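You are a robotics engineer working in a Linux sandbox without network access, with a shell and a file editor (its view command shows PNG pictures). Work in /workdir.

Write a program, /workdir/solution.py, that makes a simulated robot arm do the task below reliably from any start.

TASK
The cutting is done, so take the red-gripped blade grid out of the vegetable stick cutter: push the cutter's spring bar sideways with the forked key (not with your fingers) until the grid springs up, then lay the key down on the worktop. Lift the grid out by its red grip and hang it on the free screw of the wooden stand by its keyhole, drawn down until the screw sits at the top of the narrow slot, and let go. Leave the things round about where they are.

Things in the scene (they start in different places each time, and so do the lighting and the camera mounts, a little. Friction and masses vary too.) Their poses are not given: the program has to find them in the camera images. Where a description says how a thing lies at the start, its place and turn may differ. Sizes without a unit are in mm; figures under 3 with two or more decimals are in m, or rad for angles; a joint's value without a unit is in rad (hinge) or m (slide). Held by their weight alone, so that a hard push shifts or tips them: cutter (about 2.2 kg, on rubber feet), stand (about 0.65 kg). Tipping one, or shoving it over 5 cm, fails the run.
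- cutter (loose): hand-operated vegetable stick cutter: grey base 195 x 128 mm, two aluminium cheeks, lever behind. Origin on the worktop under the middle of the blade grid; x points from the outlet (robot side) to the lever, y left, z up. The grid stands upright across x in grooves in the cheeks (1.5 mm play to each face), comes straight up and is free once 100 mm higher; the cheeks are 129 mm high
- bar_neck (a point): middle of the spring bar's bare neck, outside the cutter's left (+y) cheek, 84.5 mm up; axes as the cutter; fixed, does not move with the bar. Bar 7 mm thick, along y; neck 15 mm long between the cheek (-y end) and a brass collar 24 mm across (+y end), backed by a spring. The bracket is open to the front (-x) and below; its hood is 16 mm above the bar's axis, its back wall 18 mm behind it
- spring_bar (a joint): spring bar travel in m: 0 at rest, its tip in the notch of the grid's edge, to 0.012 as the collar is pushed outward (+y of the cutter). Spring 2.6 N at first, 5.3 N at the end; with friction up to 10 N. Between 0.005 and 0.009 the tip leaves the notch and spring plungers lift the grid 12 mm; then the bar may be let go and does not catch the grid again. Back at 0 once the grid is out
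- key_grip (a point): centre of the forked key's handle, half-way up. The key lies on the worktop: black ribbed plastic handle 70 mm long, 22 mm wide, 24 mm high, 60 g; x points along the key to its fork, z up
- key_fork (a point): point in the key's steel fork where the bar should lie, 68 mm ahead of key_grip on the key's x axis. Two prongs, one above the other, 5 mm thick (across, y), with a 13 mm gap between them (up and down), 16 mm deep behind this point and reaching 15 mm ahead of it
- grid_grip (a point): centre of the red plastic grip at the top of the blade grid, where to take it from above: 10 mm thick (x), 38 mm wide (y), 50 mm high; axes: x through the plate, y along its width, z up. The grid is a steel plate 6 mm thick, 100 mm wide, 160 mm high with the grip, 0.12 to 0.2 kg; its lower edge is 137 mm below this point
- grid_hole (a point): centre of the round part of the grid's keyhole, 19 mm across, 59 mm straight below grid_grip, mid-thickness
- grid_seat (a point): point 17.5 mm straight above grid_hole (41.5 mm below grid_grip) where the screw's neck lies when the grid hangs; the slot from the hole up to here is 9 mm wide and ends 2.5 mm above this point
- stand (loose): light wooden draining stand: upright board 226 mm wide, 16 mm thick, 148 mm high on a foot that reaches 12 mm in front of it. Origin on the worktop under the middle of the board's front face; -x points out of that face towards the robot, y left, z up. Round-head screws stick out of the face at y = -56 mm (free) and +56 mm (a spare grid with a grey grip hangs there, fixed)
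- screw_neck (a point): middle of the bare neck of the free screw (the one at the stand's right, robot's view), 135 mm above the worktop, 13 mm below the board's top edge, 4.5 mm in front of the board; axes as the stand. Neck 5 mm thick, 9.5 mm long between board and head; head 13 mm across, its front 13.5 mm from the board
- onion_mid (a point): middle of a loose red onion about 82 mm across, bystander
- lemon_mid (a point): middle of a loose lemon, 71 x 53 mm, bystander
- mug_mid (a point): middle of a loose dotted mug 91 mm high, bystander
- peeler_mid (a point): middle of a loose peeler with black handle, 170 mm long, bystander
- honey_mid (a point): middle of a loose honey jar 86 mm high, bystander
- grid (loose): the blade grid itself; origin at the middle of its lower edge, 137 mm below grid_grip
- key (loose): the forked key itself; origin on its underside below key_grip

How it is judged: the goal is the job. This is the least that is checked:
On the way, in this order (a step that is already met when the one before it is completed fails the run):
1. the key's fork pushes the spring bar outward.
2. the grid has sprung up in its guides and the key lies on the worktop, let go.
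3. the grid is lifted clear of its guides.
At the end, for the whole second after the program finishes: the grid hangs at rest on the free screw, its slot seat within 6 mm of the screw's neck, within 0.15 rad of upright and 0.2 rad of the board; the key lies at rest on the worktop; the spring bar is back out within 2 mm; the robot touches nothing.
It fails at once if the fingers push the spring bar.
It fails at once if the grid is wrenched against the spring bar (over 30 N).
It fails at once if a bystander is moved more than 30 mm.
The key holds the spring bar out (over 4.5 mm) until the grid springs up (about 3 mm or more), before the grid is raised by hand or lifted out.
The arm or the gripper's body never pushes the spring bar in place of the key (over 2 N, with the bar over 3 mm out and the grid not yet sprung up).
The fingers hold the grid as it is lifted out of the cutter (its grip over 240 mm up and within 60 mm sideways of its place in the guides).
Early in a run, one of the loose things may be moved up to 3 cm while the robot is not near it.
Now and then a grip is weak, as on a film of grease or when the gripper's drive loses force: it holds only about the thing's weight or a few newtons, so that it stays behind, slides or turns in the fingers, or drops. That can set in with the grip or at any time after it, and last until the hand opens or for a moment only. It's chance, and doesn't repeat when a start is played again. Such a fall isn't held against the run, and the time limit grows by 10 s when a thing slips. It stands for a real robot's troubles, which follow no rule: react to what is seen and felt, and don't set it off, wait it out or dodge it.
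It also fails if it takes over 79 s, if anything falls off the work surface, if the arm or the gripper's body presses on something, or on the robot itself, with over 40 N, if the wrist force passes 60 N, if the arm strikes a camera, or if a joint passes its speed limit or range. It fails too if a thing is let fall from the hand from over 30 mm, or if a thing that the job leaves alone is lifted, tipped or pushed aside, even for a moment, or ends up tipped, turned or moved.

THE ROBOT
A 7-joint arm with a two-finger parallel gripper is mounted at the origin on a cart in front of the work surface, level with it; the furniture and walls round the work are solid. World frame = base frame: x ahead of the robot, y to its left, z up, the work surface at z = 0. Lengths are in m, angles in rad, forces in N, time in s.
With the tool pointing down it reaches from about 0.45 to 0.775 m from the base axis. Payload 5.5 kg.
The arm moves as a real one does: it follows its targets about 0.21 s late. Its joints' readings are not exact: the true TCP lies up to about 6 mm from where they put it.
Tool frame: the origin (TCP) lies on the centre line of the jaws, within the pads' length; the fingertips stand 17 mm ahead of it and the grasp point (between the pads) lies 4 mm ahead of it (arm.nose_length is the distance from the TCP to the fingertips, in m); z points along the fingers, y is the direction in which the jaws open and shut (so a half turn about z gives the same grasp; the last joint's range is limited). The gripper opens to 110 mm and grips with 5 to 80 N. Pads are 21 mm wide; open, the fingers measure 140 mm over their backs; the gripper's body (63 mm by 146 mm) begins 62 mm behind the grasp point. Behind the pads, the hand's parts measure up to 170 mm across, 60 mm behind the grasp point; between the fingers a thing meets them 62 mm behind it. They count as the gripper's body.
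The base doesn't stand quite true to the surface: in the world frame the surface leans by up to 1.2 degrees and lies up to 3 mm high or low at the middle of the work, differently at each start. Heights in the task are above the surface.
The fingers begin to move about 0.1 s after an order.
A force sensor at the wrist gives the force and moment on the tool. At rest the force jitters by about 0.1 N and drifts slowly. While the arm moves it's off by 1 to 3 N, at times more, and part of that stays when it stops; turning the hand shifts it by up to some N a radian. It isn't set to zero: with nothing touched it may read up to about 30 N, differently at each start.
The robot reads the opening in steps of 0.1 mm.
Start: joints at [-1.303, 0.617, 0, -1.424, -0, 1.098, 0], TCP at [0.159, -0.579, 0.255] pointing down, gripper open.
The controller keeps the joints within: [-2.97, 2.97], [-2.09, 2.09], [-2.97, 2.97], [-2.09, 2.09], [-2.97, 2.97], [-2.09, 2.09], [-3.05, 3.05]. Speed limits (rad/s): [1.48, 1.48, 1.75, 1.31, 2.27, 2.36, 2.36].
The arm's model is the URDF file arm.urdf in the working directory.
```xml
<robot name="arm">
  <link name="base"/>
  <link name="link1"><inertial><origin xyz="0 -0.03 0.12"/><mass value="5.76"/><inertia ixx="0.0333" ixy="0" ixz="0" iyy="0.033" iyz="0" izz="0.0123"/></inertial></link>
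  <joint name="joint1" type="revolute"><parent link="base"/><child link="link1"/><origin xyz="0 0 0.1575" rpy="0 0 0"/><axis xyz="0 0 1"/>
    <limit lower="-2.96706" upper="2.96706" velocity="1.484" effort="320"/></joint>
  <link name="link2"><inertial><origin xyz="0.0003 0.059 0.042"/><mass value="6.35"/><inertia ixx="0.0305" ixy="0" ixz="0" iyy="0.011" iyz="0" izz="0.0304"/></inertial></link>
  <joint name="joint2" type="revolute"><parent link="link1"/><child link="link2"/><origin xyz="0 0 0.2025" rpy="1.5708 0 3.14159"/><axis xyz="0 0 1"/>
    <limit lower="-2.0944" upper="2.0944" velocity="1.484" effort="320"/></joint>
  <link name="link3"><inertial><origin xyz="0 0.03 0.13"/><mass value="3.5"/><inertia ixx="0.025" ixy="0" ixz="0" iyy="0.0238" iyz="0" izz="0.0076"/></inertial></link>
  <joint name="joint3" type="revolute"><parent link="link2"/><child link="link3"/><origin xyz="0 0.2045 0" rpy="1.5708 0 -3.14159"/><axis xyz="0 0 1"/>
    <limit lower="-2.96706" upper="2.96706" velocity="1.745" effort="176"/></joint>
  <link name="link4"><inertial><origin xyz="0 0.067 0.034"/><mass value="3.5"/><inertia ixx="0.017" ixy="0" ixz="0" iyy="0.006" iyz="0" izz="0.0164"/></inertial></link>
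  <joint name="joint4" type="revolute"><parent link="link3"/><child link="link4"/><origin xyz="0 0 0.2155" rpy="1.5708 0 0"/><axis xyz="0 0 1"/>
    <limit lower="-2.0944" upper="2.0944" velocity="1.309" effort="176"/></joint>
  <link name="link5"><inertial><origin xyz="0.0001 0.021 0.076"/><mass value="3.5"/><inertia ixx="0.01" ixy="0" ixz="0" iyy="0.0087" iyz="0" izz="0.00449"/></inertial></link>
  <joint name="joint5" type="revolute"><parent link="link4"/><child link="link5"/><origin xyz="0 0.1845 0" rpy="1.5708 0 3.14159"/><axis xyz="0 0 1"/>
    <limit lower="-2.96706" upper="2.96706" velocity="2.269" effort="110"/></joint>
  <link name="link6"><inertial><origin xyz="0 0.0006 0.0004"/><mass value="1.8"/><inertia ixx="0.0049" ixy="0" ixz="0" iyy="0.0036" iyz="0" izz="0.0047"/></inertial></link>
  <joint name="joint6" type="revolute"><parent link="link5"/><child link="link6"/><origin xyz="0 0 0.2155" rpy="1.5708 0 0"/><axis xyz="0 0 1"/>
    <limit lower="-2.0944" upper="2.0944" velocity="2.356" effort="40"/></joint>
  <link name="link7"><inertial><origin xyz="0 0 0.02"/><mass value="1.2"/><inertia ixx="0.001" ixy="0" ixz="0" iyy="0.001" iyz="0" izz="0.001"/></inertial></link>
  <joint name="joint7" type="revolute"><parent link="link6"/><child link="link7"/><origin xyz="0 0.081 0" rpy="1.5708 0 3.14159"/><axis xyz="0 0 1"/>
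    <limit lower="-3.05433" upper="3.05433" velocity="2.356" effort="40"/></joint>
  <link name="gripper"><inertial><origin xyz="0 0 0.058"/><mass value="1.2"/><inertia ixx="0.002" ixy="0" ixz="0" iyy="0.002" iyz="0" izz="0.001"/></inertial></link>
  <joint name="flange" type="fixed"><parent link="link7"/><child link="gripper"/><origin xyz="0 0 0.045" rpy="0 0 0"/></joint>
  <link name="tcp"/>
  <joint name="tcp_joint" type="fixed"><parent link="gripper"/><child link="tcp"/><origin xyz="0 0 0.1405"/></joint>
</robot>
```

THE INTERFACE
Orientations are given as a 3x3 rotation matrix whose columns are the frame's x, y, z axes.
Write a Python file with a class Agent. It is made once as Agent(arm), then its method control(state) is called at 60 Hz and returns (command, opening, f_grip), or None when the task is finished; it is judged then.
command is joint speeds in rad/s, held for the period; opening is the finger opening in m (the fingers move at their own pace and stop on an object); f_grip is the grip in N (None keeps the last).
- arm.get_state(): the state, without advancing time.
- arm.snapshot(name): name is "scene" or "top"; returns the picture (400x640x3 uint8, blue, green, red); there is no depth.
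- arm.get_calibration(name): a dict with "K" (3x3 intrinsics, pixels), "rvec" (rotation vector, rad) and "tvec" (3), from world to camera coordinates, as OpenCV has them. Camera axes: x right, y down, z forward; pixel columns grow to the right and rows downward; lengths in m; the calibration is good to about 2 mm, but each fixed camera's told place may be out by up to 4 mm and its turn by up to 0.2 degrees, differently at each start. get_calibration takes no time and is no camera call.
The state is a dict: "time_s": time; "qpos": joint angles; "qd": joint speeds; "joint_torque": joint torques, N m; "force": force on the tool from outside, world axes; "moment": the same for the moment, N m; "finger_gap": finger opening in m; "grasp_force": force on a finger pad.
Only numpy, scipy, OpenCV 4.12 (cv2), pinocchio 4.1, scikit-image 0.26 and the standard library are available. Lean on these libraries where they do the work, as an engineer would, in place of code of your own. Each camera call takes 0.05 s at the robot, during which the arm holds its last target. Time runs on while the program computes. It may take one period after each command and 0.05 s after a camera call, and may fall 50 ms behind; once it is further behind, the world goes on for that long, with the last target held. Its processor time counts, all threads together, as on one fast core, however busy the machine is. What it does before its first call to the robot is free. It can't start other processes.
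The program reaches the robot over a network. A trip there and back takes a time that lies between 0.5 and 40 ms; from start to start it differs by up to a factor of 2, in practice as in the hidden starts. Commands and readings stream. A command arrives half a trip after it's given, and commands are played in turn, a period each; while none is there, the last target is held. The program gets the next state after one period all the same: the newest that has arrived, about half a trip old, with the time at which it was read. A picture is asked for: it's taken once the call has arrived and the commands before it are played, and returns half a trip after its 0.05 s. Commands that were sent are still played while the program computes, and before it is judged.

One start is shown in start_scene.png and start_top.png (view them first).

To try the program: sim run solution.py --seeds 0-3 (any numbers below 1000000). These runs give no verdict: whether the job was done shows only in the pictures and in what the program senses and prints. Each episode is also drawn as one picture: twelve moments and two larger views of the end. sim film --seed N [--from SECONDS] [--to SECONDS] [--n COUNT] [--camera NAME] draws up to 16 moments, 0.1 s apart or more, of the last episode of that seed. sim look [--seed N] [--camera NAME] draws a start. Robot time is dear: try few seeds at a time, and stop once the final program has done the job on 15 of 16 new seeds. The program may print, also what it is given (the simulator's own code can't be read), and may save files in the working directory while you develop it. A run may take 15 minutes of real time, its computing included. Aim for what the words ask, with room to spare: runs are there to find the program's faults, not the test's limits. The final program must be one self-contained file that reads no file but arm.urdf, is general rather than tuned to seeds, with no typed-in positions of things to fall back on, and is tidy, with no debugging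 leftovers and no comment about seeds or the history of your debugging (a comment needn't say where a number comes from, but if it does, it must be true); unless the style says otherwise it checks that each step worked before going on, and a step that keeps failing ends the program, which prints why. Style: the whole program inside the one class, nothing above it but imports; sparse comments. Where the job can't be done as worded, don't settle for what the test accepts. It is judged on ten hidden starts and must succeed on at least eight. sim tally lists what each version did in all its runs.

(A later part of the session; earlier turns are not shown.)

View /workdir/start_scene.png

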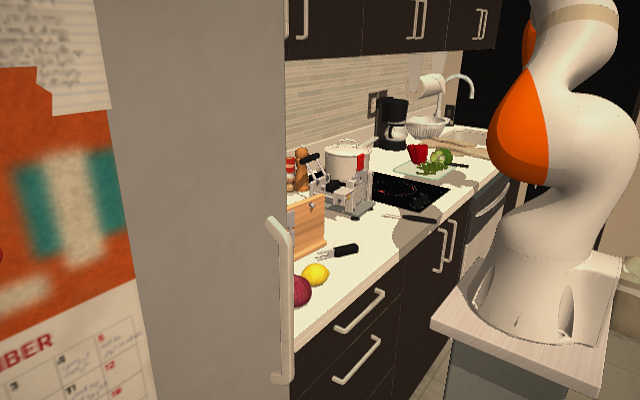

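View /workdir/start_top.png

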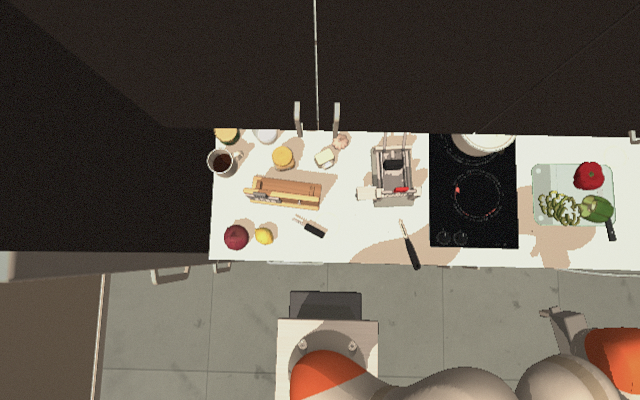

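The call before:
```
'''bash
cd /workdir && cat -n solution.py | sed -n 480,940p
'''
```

```text
   480	        if abs(miss[2]) > 0.006 or np.linalg.norm(miss) > 0.015:
   481	            raise self.Failed("the grid is not where it should hang")
   482	
   483	    def check_hold(self, width, firm=False):
   484	        if abs(self.state["finger_gap"] - width) > 0.003:
   485	            raise self.Failed(f"the jaws are {1000 * self.state['finger_gap']:.1f} mm apart, not {1000 * width:.0f}")
   486	        if firm and self.state["grasp_force"] < 0.4 * self.squeeze:
   487	            raise self.Failed("the grip is weak")
   488	
   489	    def check_cutter(self, top):
   490	        shift = self.shift_seen("top", self.cutter_view, top, self.at(self.cutter, 0.1, 0, 0.09))
   491	        if shift.any():
   492	            self.cutter, self.cutter_view = self.cutter + np.r_[shift, 0], top
   493	            raise self.Failed("the cutter has been moved")
   494	
   495	    def check_unmoved(self, top, scene):
   496	        now = self.picture("top")
   497	        self.check_cutter(now)
   498	        if self.doubted is not None and np.abs(self.doubted - np.r_[self.stand[:2], self.key[:2]]).max() < 0.002:
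   499	            return  # A second look has shown the last alarm to be false.
   500	        if (self.shift_seen("top", top, now, self.at(self.stand, 0.06, 0.113, 0.02), wooden=True).any()
   501	                or self.shift_seen("scene", scene, self.picture("scene"), self.at(self.key, 0, 0, 0.012)).any()):
   502	            self.doubted = np.r_[self.stand[:2], self.key[:2]]
   503	            raise self.Failed("the stand or the key has been moved")
   504	
   505	    # Motion
   506	
   507	    def stand_aside(self, y):
   508	        """Takes the arm out of the top camera's view of everything left of y."""
   509	        y = min(y, self.stand[1] - 0.09) - 0.17
   510	        aside = np.array([np.sqrt(0.48 ** 2 - y ** 2), y, self.TRAVEL_Z, self.key[2] / 3, 0])
   511	        yield from self.move(self.at_height(self.pose, max(self.TRAVEL_Z, self.pose[2])), aside)
   512	
   513	    def move(self, *goals, blend=0.35, accel=1.3, guard=20.0):
   514	        """Overlapping minimum-jerk legs, led a little to make up for the arm's lag."""
   515	        origin, rest = self.pose.copy(), self.force()
   516	        legs = np.diff([origin, *goals], axis=0)
   517	        length = np.linalg.norm(legs[:, :3], axis=1) + 0.2 * np.abs(legs[:, 4])
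   518	        turn = np.abs(legs[:, 3])
   519	        spans = 0.08 + np.max([np.sqrt(5.8 * length / accel), length / 0.26, turn / 0.95, np.sqrt(turn)], axis=0)
   520	        starts = np.r_[0, np.cumsum(spans[:-1] - blend * np.minimum(spans[:-1], spans[1:]))]
   521	        for t in np.arange(self.DT, starts[-1] + spans[-1] + self.DT, self.DT):
   522	            u = np.clip((t - starts) / spans, 0, 1)
   523	            done = u ** 3 * (10 - 15 * u + 6 * u ** 2) + self.LEAD * 30 * (u * (1 - u)) ** 2 / spans
   524	            self.pose = origin + done @ legs
   525	            yield
   526	            if np.linalg.norm(self.force(2) - rest) > guard:
   527	                self.pose[:3] = self.here()
   528	                raise self.Failed("the hand ran into something")
   529	        yield from self.settle()
   530	
   531	    def touch(self, direction, reach, speed=0.011, force=1.2, back=0.001, rest=None):
   532	        """Creeps on until something resists; returns the working point at the contact, or None."""
   533	        direction = np.asarray(direction, float)
   534	        if rest is None:
   535	            yield from self.wait(0.12)
   536	            rest = self.force(5)
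   537	        origin, contact = self.pose[:3].copy(), None
   538	        for t in np.arange(0, reach / speed + 0.2, self.DT):
   539	            self.pose[:3] = origin + min(reach, speed * (t + self.LEAD)) * direction
   540	            yield
   541	            if (rest - self.force(2)) @ direction > force:
   542	                contact = self.here()
   543	                self.pose[:3] = contact - back * direction
   544	                yield from self.wait(0.1)
   545	                yield from self.settle()
   546	                break
   547	        return contact
   548	
   549	    def draw_up(self, height, span, rest):
   550	        """Rises while giving way to sideways forces."""
   551	        base = self.pose[2]
   552	        for u in np.linspace(0, 1, int(span / self.DT)):
   553	            load = self.force(2) - rest
   554	            if load[2] < -16:
   555	                self.pose[:3] = self.here()
   556	                raise self.Failed("the grid is stuck in its guides")
   557	            self.pose[:2] += 0.0006 * np.clip(load[:2] - np.clip(load[:2], -1, 1), -8, 8) * self.DT
   558	            self.pose[2] = base + height * u * u * (3 - 2 * u)
   559	            yield
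   560	        yield from self.settle()
   561	
   562	    def jaws(self, opening, speed):
   563	        gap = self.state["finger_gap"]
   564	        for self.opening in np.linspace(gap, opening, int(abs(opening - gap) / speed / self.DT) + 2):
   565	            yield
   566	
   567	    def let_go(self, opening):
   568	        gap = self.state["finger_gap"]
   569	        yield from self.jaws(max(opening, gap), 0.08 if gap > 0.003 else 0.3)
   570	        yield from self.wait(0.15)
   571	        self.set_tip(self.tool_frame(self.pose).translation)
   572	
   573	    def wait(self, span):
   574	        for _ in range(round(span / self.DT)):
   575	            yield
   576	
   577	    def settle(self):
   578	        for _ in range(30):
   579	            if np.linalg.norm(self.here() - self.pose[:3]) < 0.0005 and np.abs(self.state["qd"]).max() < 0.02:
   580	                return
   581	            yield
   582	
   583	    def force(self, count=8):
   584	        return np.mean(list(self.forces)[-count:], axis=0)
   585	
   586	    # Kinematics and geometry
   587	
   588	    def fk(self, q):
   589	        pin.framesForwardKinematics(self.model, self.data, np.asarray(q))
   590	        return self.data.oMf[self.tcp].copy()
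   591	
   592	    def ik(self, goal):
   593	        q = self.q.copy()
   594	        for _ in range(3):
   595	            error = pin.log6(self.fk(q).actInv(goal)).vector
   596	            jacobian = pin.computeFrameJacobian(self.model, self.data, q, self.tcp)
   597	            q[self.JOINTS] += np.linalg.solve(jacobian[:, self.JOINTS], error)
   598	        return np.clip(q, self.model.lowerPositionLimit + 0.012, self.model.upperPositionLimit - 0.012)
   599	
   600	    def tool_frame(self, pose):
   601	        """Where the elbow cannot fold far enough, the hand tilts about its working point."""
   602	        turn = pin.rpy.rpyToMatrix(0, pose[4], pose[3]) @ self.DOWN
   603	        for _ in range(3):
   604	            lever = turn @ ([0, 0, -self.WRIST] - self.tip)
   605	            reach = pose[:3] + lever - self.SHOULDER
   606	            short = self.MIN_REACH - np.linalg.norm(reach)
   607	            if short <= 0:
   608	                break
   609	            axis = np.cross(lever, reach / np.linalg.norm(reach)) * [1, 1, 0]
   610	            turn = pin.exp3(axis * short / (axis @ axis)) @ turn
   611	        return pin.SE3(turn, pose[:3] - turn @ self.tip)
   612	
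   613	    def strain(self, pose):
   614	        upright = pin.rpy.rpyToMatrix(0, pose[4], pose[3])[:, 2]
   615	        return np.linalg.norm(self.tool_frame(pose).rotation[:, 2] + upright)
   616	
   617	    def here(self):
   618	        return self.fk(self.state["qpos"]).act(self.tip)
   619	
   620	    def set_tip(self, point):
   621	        self.tip = self.tool_frame(self.pose).actInv(point)
   622	        self.pose = np.r_[point, self.pose[3:]]
   623	
   624	    def shifted(self, step):
   625	        return self.pose + np.r_[step @ self.axes(self.pose[3]), 0, 0]
   626	
   627	    @staticmethod
   628	    def at_height(pose, z):
   629	        return np.r_[pose[:2], z, pose[3:]]
   630	
   631	    @staticmethod
   632	    def axes(yaw):
   633	        return pin.rpy.rpyToMatrix(0, 0, float(yaw)).T
   634	
   635	    def at(self, pose, x, y, z):
   636	        return np.stack(np.broadcast_arrays(x, y, z), -1) @ self.axes(pose[2]) + [pose[0], pose[1], 0]
   637	
   638	    def within(self, pose, points):
   639	        return (points - [pose[0], pose[1], 0]) @ self.axes(pose[2]).T
   640	
   641	    def key_points(self, key):
   642	        return self.at(key, *self.lattice((-0.035, self.KEY_TIP), (-0.011, 0.011), (0, 0)).T)
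   643	
   644	    def hand_points(self, tool, opening):
   645	        slides, backs = opening / 2 + 0.030, opening / 2 + 0.015
   646	        points = np.vstack([self.lattice((-0.032, 0.032), (-0.073, 0.073), (-0.131, -0.058)),
   647	                            self.lattice((-0.018, 0.018), (-slides, slides), (-0.056, -0.056)),
   648	                            self.lattice((-0.011, 0.011), (-backs, backs), (-0.02, 0.017))])
   649	        return points @ tool.rotation.T + tool.translation
   650	
   651	    def room(self, points, cutter=True):
   652	        """The least distance from the points to the stand and the cutter; negative inside them."""
   653	        least = np.inf
   654	        for pose, blocks in [(self.stand, self.STAND)] + cutter * [(self.cutter, self.CUTTER)]:
   655	            x, y, z = self.within(pose, np.atleast_2d(points)).T[..., None]
   656	            x0, x1, y0, y1, height = blocks.T
   657	            out = np.array([np.maximum(x0 - x, x - x1), np.maximum(y0 - y, y - y1), z - height])
   658	            least = min(least, np.min(np.linalg.norm(np.maximum(out, 0), axis=0) + np.minimum(out.max(axis=0), 0)))
   659	        return least
   660	
   661	    def crowding(self, points, edge_weight=2):
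   662	        """How far the low points intrude on a margin round the other things and along the worktop's edge."""
   663	        low = points[points[:, 2] < 0.05, :2]
   664	        edge = self.WORKTOP[0] + 0.018 - low[:, 0].min()
   665	        return max(0, 0.015 - self.clutter.query(low)[0].min()) + edge_weight * max(0, edge)
   666	
   667	    @staticmethod
   668	    @cache
   669	    def lattice(*spans):
   670	        return np.array(list(product(*(np.linspace(a, b, int(np.ceil((b - a) / 0.02)) + 1) for a, b in spans))))
   671	
   672	    @staticmethod
   673	    def corners(size):
   674	        return np.array(list(product((-0.5, 0.5), repeat=3))) * size
   675	
   676	    # Vision
   677	
   678	    def picture(self, camera, count=1):
   679	        return np.mean([self.arm.snapshot(camera) for _ in range(count)], axis=0, dtype=np.float32)
   680	
   681	    def project(self, camera, points):
   682	        cal = self.cameras[camera]
   683	        rays = (points @ pin.exp3(np.ravel(cal["rvec"])).T + np.ravel(cal["tvec"])) @ np.transpose(cal["K"])
   684	        return rays[..., :2] / rays[..., 2:]
   685	
   686	    def in_scene(self, points):
   687	        return self.project("scene", points) + self.scene_shift
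   688	
   689	    def sight_line(self, point):
   690	        cal = self.cameras["scene"]
   691	        return point + np.ravel(cal["tvec"]) @ pin.exp3(np.ravel(cal["rvec"]))
   692	
   693	    def plan_view(self, top, pose, box, z, step):
   694	        """The top picture resampled on a level rectangle, with the rows' x and the columns' y."""
   695	        xs, ys = np.arange(*box[:2], step), np.arange(*box[2:], step)
   696	        cells = np.float32([[0, 0], [100, 0], [100, 100], [0, 100]])
   697	        pixels = self.project("top", self.at(pose, xs[0] + step * cells[:, 1], ys[0] + step * cells[:, 0], z))
   698	        warp = cv2.getPerspectiveTransform(cells, np.float32(pixels))
   699	        return cv2.warpPerspective(top, warp, (len(ys), len(xs)), flags=cv2.INTER_CUBIC | cv2.WARP_INVERSE_MAP), xs, ys
   700	
   701	    def worktop(self, top, z):
   702	        return self.plan_view(top, (0, 0, 0), self.WORKTOP, z, 0.002)
   703	
   704	    def worktop_colour(self, top):
   705	        colours = self.worktop(top, 0)[0][::4, ::4].reshape(-1, 3)
   706	        whiteness = colours.min(axis=1)
   707	        return np.median(colours[whiteness >= np.percentile(whiteness, 70)], axis=0)
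   708	
   709	    @staticmethod
   710	    def opened(mask):
   711	        return ndimage.binary_opening(mask, iterations=2)
   712	
   713	    @staticmethod
   714	    def blobs(mask, xs, ys):
   715	        """Yields each blob's centre, direction, length and width."""
   716	        for region in measure.regionprops(measure.label(mask)):
   717	            if region.area >= 40:
   718	                points = np.c_[xs[region.coords[:, 0]], ys[region.coords[:, 1]]]
   719	                spread, vectors = np.linalg.eigh(np.cov(points.T))
   720	                width, length = np.sqrt(12 * np.abs(spread))
   721	                yield points.mean(axis=0), np.arctan2(vectors[1, 1], vectors[0, 1]) % np.pi, length, width
   722	
   723	    @staticmethod
   724	    def redness(image):
   725	        """From 0 to 1, after balancing the light's tint on the picture's near-grey parts."""
   726	        sample = image[::8, ::8].reshape(-1, 3)
   727	        low, high = sample.min(axis=1), sample.max(axis=1)
   728	        tint = sample[(low > 0.7 * high) & (low > 60) & (high < 245)].mean(axis=0)
   729	        blue, green, red = cv2.split(image * (tint.mean() / tint))
   730	        off_hue = np.maximum(np.abs(green - blue) - 0.03 * red, 0)
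   731	        return np.clip(((red - green - 3 * off_hue) / (red + 20) - 0.05) / 0.2, 0, 1)
   732	
   733	    @staticmethod
   734	    def warmth(image):
   735	        return 1 - (image[..., 0] + 5) / (image[..., 2] + 5)
   736	
   737	    def edge_yaw(self, top, pose, box, span):
   738	        """The yaw at which the edges inside the box line up with its sides."""
   739	        grey = cv2.GaussianBlur(cv2.cvtColor(top, cv2.COLOR_BGR2GRAY), (0, 0), 0.6)
   740	
   741	        def sharpness(yaw):
   742	            view = self.plan_view(grey, (pose[0], pose[1], yaw), box, 0.08, 0.002)[0]
   743	            return sum(np.sum(np.diff(view.sum(axis=axis)) ** 2) for axis in (0, 1))
   744	
   745	        coarse = max(pose[2] + np.arange(-span, span, 0.025), key=sharpness)
   746	        return max(coarse + np.arange(-0.021, 0.022, 0.003), key=sharpness)
   747	
   748	    @staticmethod
   749	    def coverage(pixels, shapes):
   750	        """How far each pixel is covered by the convex hulls of the shapes, from 0 to 1."""
   751	        depths = []
   752	        for shape in shapes:
   753	            hull = shape[cv2.convexHull(np.float32(shape), returnPoints=False).ravel()]
   754	            normals = (np.roll(hull, -1, axis=0) - hull)[:, ::-1] * [-1, 1]
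   755	            normals /= np.linalg.norm(normals, axis=1, keepdims=True)
   756	            depths.append(np.min(pixels @ normals.T - np.sum(hull * normals, axis=1), axis=1))
   757	        return special.expit(np.max(depths, axis=0) / 0.3)
   758	
   759	    def fit_silhouette(self, mask, shapes, start, margin, hidden=()):
   760	        """Fits the parameters of shapes() to a soft mask; returns them and the share of the shape that is filled."""
   761	        points = np.vstack(shapes(start))
   762	        low = np.maximum(points.min(axis=0) - margin, 0).astype(int)
   763	        high = np.minimum(points.max(axis=0) + margin + 1, mask.shape[::-1]).astype(int)
   764	        pixels = np.mgrid[low[0]:high[0], low[1]:high[1]].reshape(2, -1).T
   765	        if hidden:
   766	            pixels = pixels[(self.coverage(pixels, hidden) < 0.5) | (mask[pixels[:, 1], pixels[:, 0]] > 0.9)]
   767	        seen = mask[pixels[:, 1], pixels[:, 0]]
   768	        fit = optimize.least_squares(lambda v: np.r_[self.coverage(pixels, shapes(start + v)) - seen, 0.02 * v],
   769	                                     np.zeros(len(start)), max_nfev=30, ftol=1e-4)
   770	        cover = self.coverage(pixels, shapes(start + fit.x))
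   771	        return start + fit.x, cover @ seen / (cover.sum() + (12 if hidden else 1))
   772	
   773	    def find_cutter(self, top, grip_z):
   774	        red = self.redness(top)
   775	        view, xs, ys = self.worktop(red, grip_z)
   776	        grips = [(abs(length - 0.042), *centre) for centre, _, length, width in self.blobs(view > 0.6, xs, ys)
   777	                 if 0.034 < length < 0.054 and 0.006 < width < 0.025
   778	                 and (self.cutter is None or np.linalg.norm(centre - self.cutter[:2]) < 0.045)]
   779	        if not grips:
   780	            raise self.Failed("the red grip is not seen from above")
   781	        _, x, y = min(grips)
   782	        yaw = self.edge_yaw(top, (x, y, 0), (-0.005, 0.14, -0.055, 0.06), 0.7)
   783	        grip = self.at((x, y, yaw), *self.corners(self.GRIP_OUTLINE).T) + [0, 0, grip_z]
   784	        shift, _ = self.fit_silhouette(red, lambda v: [self.project("top", grip + np.r_[v, 0] / 1000)], np.zeros(2), 3)
   785	        return np.array([x + shift[0] / 1000, y + shift[1] / 1000, yaw])
   786	
   787	    def find_stand(self, top):
   788	        white = self.worktop_colour(top)
   789	        warm = self.warmth(top * (white.mean() / white))
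   790	        view, xs, ys = self.worktop(warm, 0.04)
   791	        boards = [(abs(length - 0.226) + abs(width - 0.08), *centre, angle - np.pi / 2)
   792	                  for level in (0.2, 0.26, 0.32)
   793	                  for centre, angle, length, width in self.blobs(self.opened(view > level), xs, ys)]
   794	        if not boards or min(boards)[0] > 0.05:
   795	            raise self.Failed("the stand is not seen")
   796	        pose = np.array(min(boards)[1:])
   797	        pose[2] = self.edge_yaw(top, pose, (-0.055, 0.05, -0.105, 0.105), 0.2)
   798	
   799	        # The board's lit top ends at its shaded face.
   800	        view, xs, _ = self.plan_view(top, pose, (-0.045, -0.005, -0.1, -0.02), 0.148, 0.0005)
   801	        pose[:2] = self.at(pose, xs[np.argmax(ndimage.gaussian_filter1d(view.mean(axis=(1, 2)), 3, order=1))], 0, 0)[:2]
   802	        view, _, ys = self.plan_view(warm, pose, (0.003, 0.014, 0.075, 0.135), 0.148, 0.0005)
   803	        end = ys[np.argmin(ndimage.gaussian_filter1d(view.mean(axis=0), 3, order=1))]
   804	        pose[:2] = self.at(pose, 0, end - 0.113, 0)[:2]
   805	        screw = -0.013, -0.003, self.SCREW_Y - 0.012, self.SCREW_Y + 0.012
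   806	        view, _, ys = self.plan_view(top, pose, screw, 0.138, 0.0005)
   807	        shine = view[..., 0].mean(axis=0)
   808	        shine = np.maximum(shine - (0.3 * shine.max() + 0.7 * np.percentile(shine, 25)), 1e-6)
   809	        pose[:2] = self.at(pose, 0, 0.6 * (np.average(ys, weights=shine) - self.SCREW_Y), 0)[:2]
   810	        return pose
   811	
   812	    def find_key(self, top):
   813	        white = self.worktop_colour(top)[1:].max()
   814	        value = np.maximum(top[..., 1], top[..., 2])
   815	        colours, xs, ys = self.worktop(top, 0.014)
   816	        view = np.where(np.abs(colours[..., 2] - colours[..., 1]) < 25, colours[..., 1:].max(axis=2), white)
   817	
   818	        def fork_line(pose):
   819	            strip = self.plan_view(value, pose, (0.042, 0.078, -0.009, 0.0091), 0.014, 0.001)[0]
   820	            sides = np.array([strip[:, :9], strip[:, 10:]]) - strip[:, 5:14]
   821	            return np.median(np.maximum(sides.min(axis=0), -sides.max(axis=0)).max(axis=1))
   822	
   823	        def stands_out(pose):
   824	            patch = self.plan_view(value, pose, (-0.025, 0.025, -0.022, 0.0221), 0.014, 0.002)[0]
   825	            return np.percentile(patch[:, [0, 1, -2, -1]], 15) - np.percentile(patch[:, 8:15], 70) > 20
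   826	
   827	        handles = []
   828	        for level in np.arange(0.25, 0.75, 0.09):
   829	            mask = segmentation.clear_border(self.opened(view < level * white))
   830	            for centre, angle, length, width in self.blobs(mask, xs, ys):
   831	                misfit = abs(length - 0.070) + 2 * abs(width - 0.023)
   832	                in_reach = np.linalg.norm(centre) < self.MAX_REACH and self.room(np.r_[centre, 0]) > 0.003
   833	                if misfit < 0.018 and in_reach and stands_out((*centre, angle)):
   834	                    misfit += 0 if self.key is None else 0.03 * np.linalg.norm(centre - self.key[:2])
   835	                    handles += [(misfit - 0.015 * np.tanh(fork_line((*centre, yaw)) / 20), *centre, yaw)
   836	                                for yaw in (angle, angle - np.pi)]
   837	        if not handles or min(handles)[0] > 0.010:
   838	            raise self.Failed("the key is not seen")
   839	        pose = np.array(min(handles)[1:])
   840	        black = np.median(self.plan_view(value, pose, (-0.025, 0.025, -0.005, 0.006), 0.024, 0.002)[0])
   841	        dark = np.clip(1.25 - (value - black) / (0.4 * (white - black)), 0, 1)
   842	        handle = self.corners((0.068, 0.020, 0.021)) + [0, 0, 0.012]
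   843	        unit = np.array([0.001, 0.001, 0.03])
   844	        change, _ = self.fit_silhouette(dark, lambda v: [self.project("top", self.at(pose + v * unit, *handle.T))],
   845	                                        np.zeros(3), 3)
   846	        return pose + change * unit
   847	
   848	    def find_clutter(self, top):
   849	        """Spots of the worktop taken by other things: those strongly coloured, or narrow and dark."""
   850	        view, xs, ys = self.worktop(top / self.worktop_colour(top), 0.01)
   851	        narrow = cv2.morphologyEx(view.max(axis=2), cv2.MORPH_BLACKHAT, np.ones((13, 13), np.uint8))
   852	        rows, columns = np.nonzero((narrow > 0.3) | (self.warmth(255 * view) > 0.35))
   853	        spots = np.c_[xs[rows], ys[columns]]
   854	        return spatial.KDTree(spots[spatial.KDTree(self.key_points(self.key)[:, :2]).query(spots)[0] > 0.025])
   855	
   856	    def find_screw(self, scene, stand):
   857	        """How many pixels the free screw lies from where the scene camera should see it."""
   858	        def body(*sections):
   859	            return np.vstack([self.in_scene(self.at(stand, x, *(r * self.RING + [self.SCREW_Y, self.SCREW_Z]).T))
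   860	                              for x, r in sections])
   861	
   862	        head, neck = body((-0.0095, 0.0065), (-0.012, 0.0055), (-0.0135, 0.002)), body((0, 0.0025), (-0.0095, 0.0025))
   863	        u, v = head.mean(axis=0).astype(int)
   864	        warm = self.warmth(scene)
   865	        wood = np.median(warm[v + 6:v + 20, u:u + 10])
   866	        steel = np.clip((0.85 - warm / wood) / 0.3, 0, 1)
   867	        steel = cv2.morphologyEx(steel, cv2.MORPH_TOPHAT, np.ones((9, 1), np.uint8))
   868	        spot = -ndimage.gaussian_laplace(steel[v - 14:v + 15, u - 14:u + 15], 2.0)
   869	        start = np.array(cv2.minMaxLoc(spot[9:-9, 7:-7])[3]) - [7.0, 5.0]
   870	        shift, filled = self.fit_silhouette(steel, lambda s: [head + s, neck + s], start, 2)
   871	        if filled < 0.55:
   872	            raise self.Failed("the free screw is not seen")
   873	        return self.scene_shift + shift
   874	
   875	    def find_grip(self, scene, guess, yaw, held=False):
   876	        """The red grip's centre from the scene camera, taking its sideways place as known."""
   877	        axes = self.axes(yaw)
   878	        grip = self.corners(self.GRIP_OUTLINE) @ axes + guess
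   879	        hidden = []
   880	        if held:
   881	            tool = self.fk(self.state["qpos"])
   882	            finger = self.corners((0.029, 0.022, 0.090)) + [0, 0.028, -0.023]
   883	            hidden = [self.in_scene(finger @ tool.rotation.T + tool.translation)]
   884	        change, filled = self.fit_silhouette(
   885	            self.redness(scene), lambda step: [self.in_scene(grip + step @ axes[::2] / 1000)], np.zeros(2), 12, hidden)
   886	        if filled < 0.5:
   887	            raise self.Failed("the red grip is not where it is expected")
   888	        return guess + change @ axes[::2] / 1000
   889	
   890	    def find_keyhole(self, scene, guess, yaw):
   891	        """Refines the keyhole's centre on the wood that shows through it, where that is clear."""
   892	        axes = self.axes(yaw)
   893	        sight = axes @ self.sight_line(guess)
   894	        # The plate's thickness narrows the opening as seen from the side.
   895	        radii = np.maximum(0.0095 - 0.003 * np.abs(sight[1:] / sight[0]), 0.003)
   896	        rim = guess + self.RING * radii @ axes[1:]
   897	        u, v = np.rint(self.in_scene(guess)).astype(int)
   898	        warm = self.warmth(scene)
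   899	        steel, wood = np.percentile(warm[v - 5:v + 6, u - 4:u + 5], (30, 94))
   900	        mask = np.clip((warm - steel) / max(wood - steel, 0.12) * 1.4 - 0.2, 0, 1)
   901	        change, filled = self.fit_silhouette(
   902	            mask, lambda step: [self.in_scene(rim + step @ axes[::2] / 1000)], np.zeros(2), 4)
   903	        return guess + change @ axes[::2] / 1000 if filled > 0.5 else guess
   904	
   905	    def shift_seen(self, camera, before, after, point, wooden=False):
   906	        """How far the black or wooden thing at the point has slid between two pictures; zero if hardly at all."""
   907	        pixel = self.project(camera, point)
   908	        u, v = pixel.astype(int)
   909	        patches = before[v - 12:v + 13, u - 14:u + 15], after[v - 26:v + 27, u - 28:u + 29]
   910	        if wooden:
   911	            thing, area = map(self.warmth, patches)
   912	        else:
   913	            # Clipping just above black takes the shadows out.
   914	            ceiling = np.float32(np.percentile(patches[0].max(axis=2), 8) + 45)
   915	            thing, area = (np.minimum(patch.max(axis=2), ceiling) for patch in patches)
   916	        orange_arm = ndimage.binary_dilation(patches[1][..., 2] > 1.6 * patches[1][..., 1] + 10, iterations=2)
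   917	        windows, visible = (util.view_as_windows(image, thing.shape) for image in (area, ~orange_arm))
   918	        misfit = np.where(visible, (windows - thing) ** 2, 0.3 * thing.var()).mean(axis=(2, 3))
   919	        best, _, place, _ = cv2.minMaxLoc(misfit)
   920	        if best > min(0.6 * thing.var(), misfit[13:16, 13:16].min() - 0.08 * thing.var()):
   921	            return np.zeros(2)
   922	        per_metre = (self.project(camera, point + 0.01 * np.eye(3)[:2]) - pixel).T / 0.01
   923	        return np.linalg.solve(per_metre, np.array(place) - 14)
```

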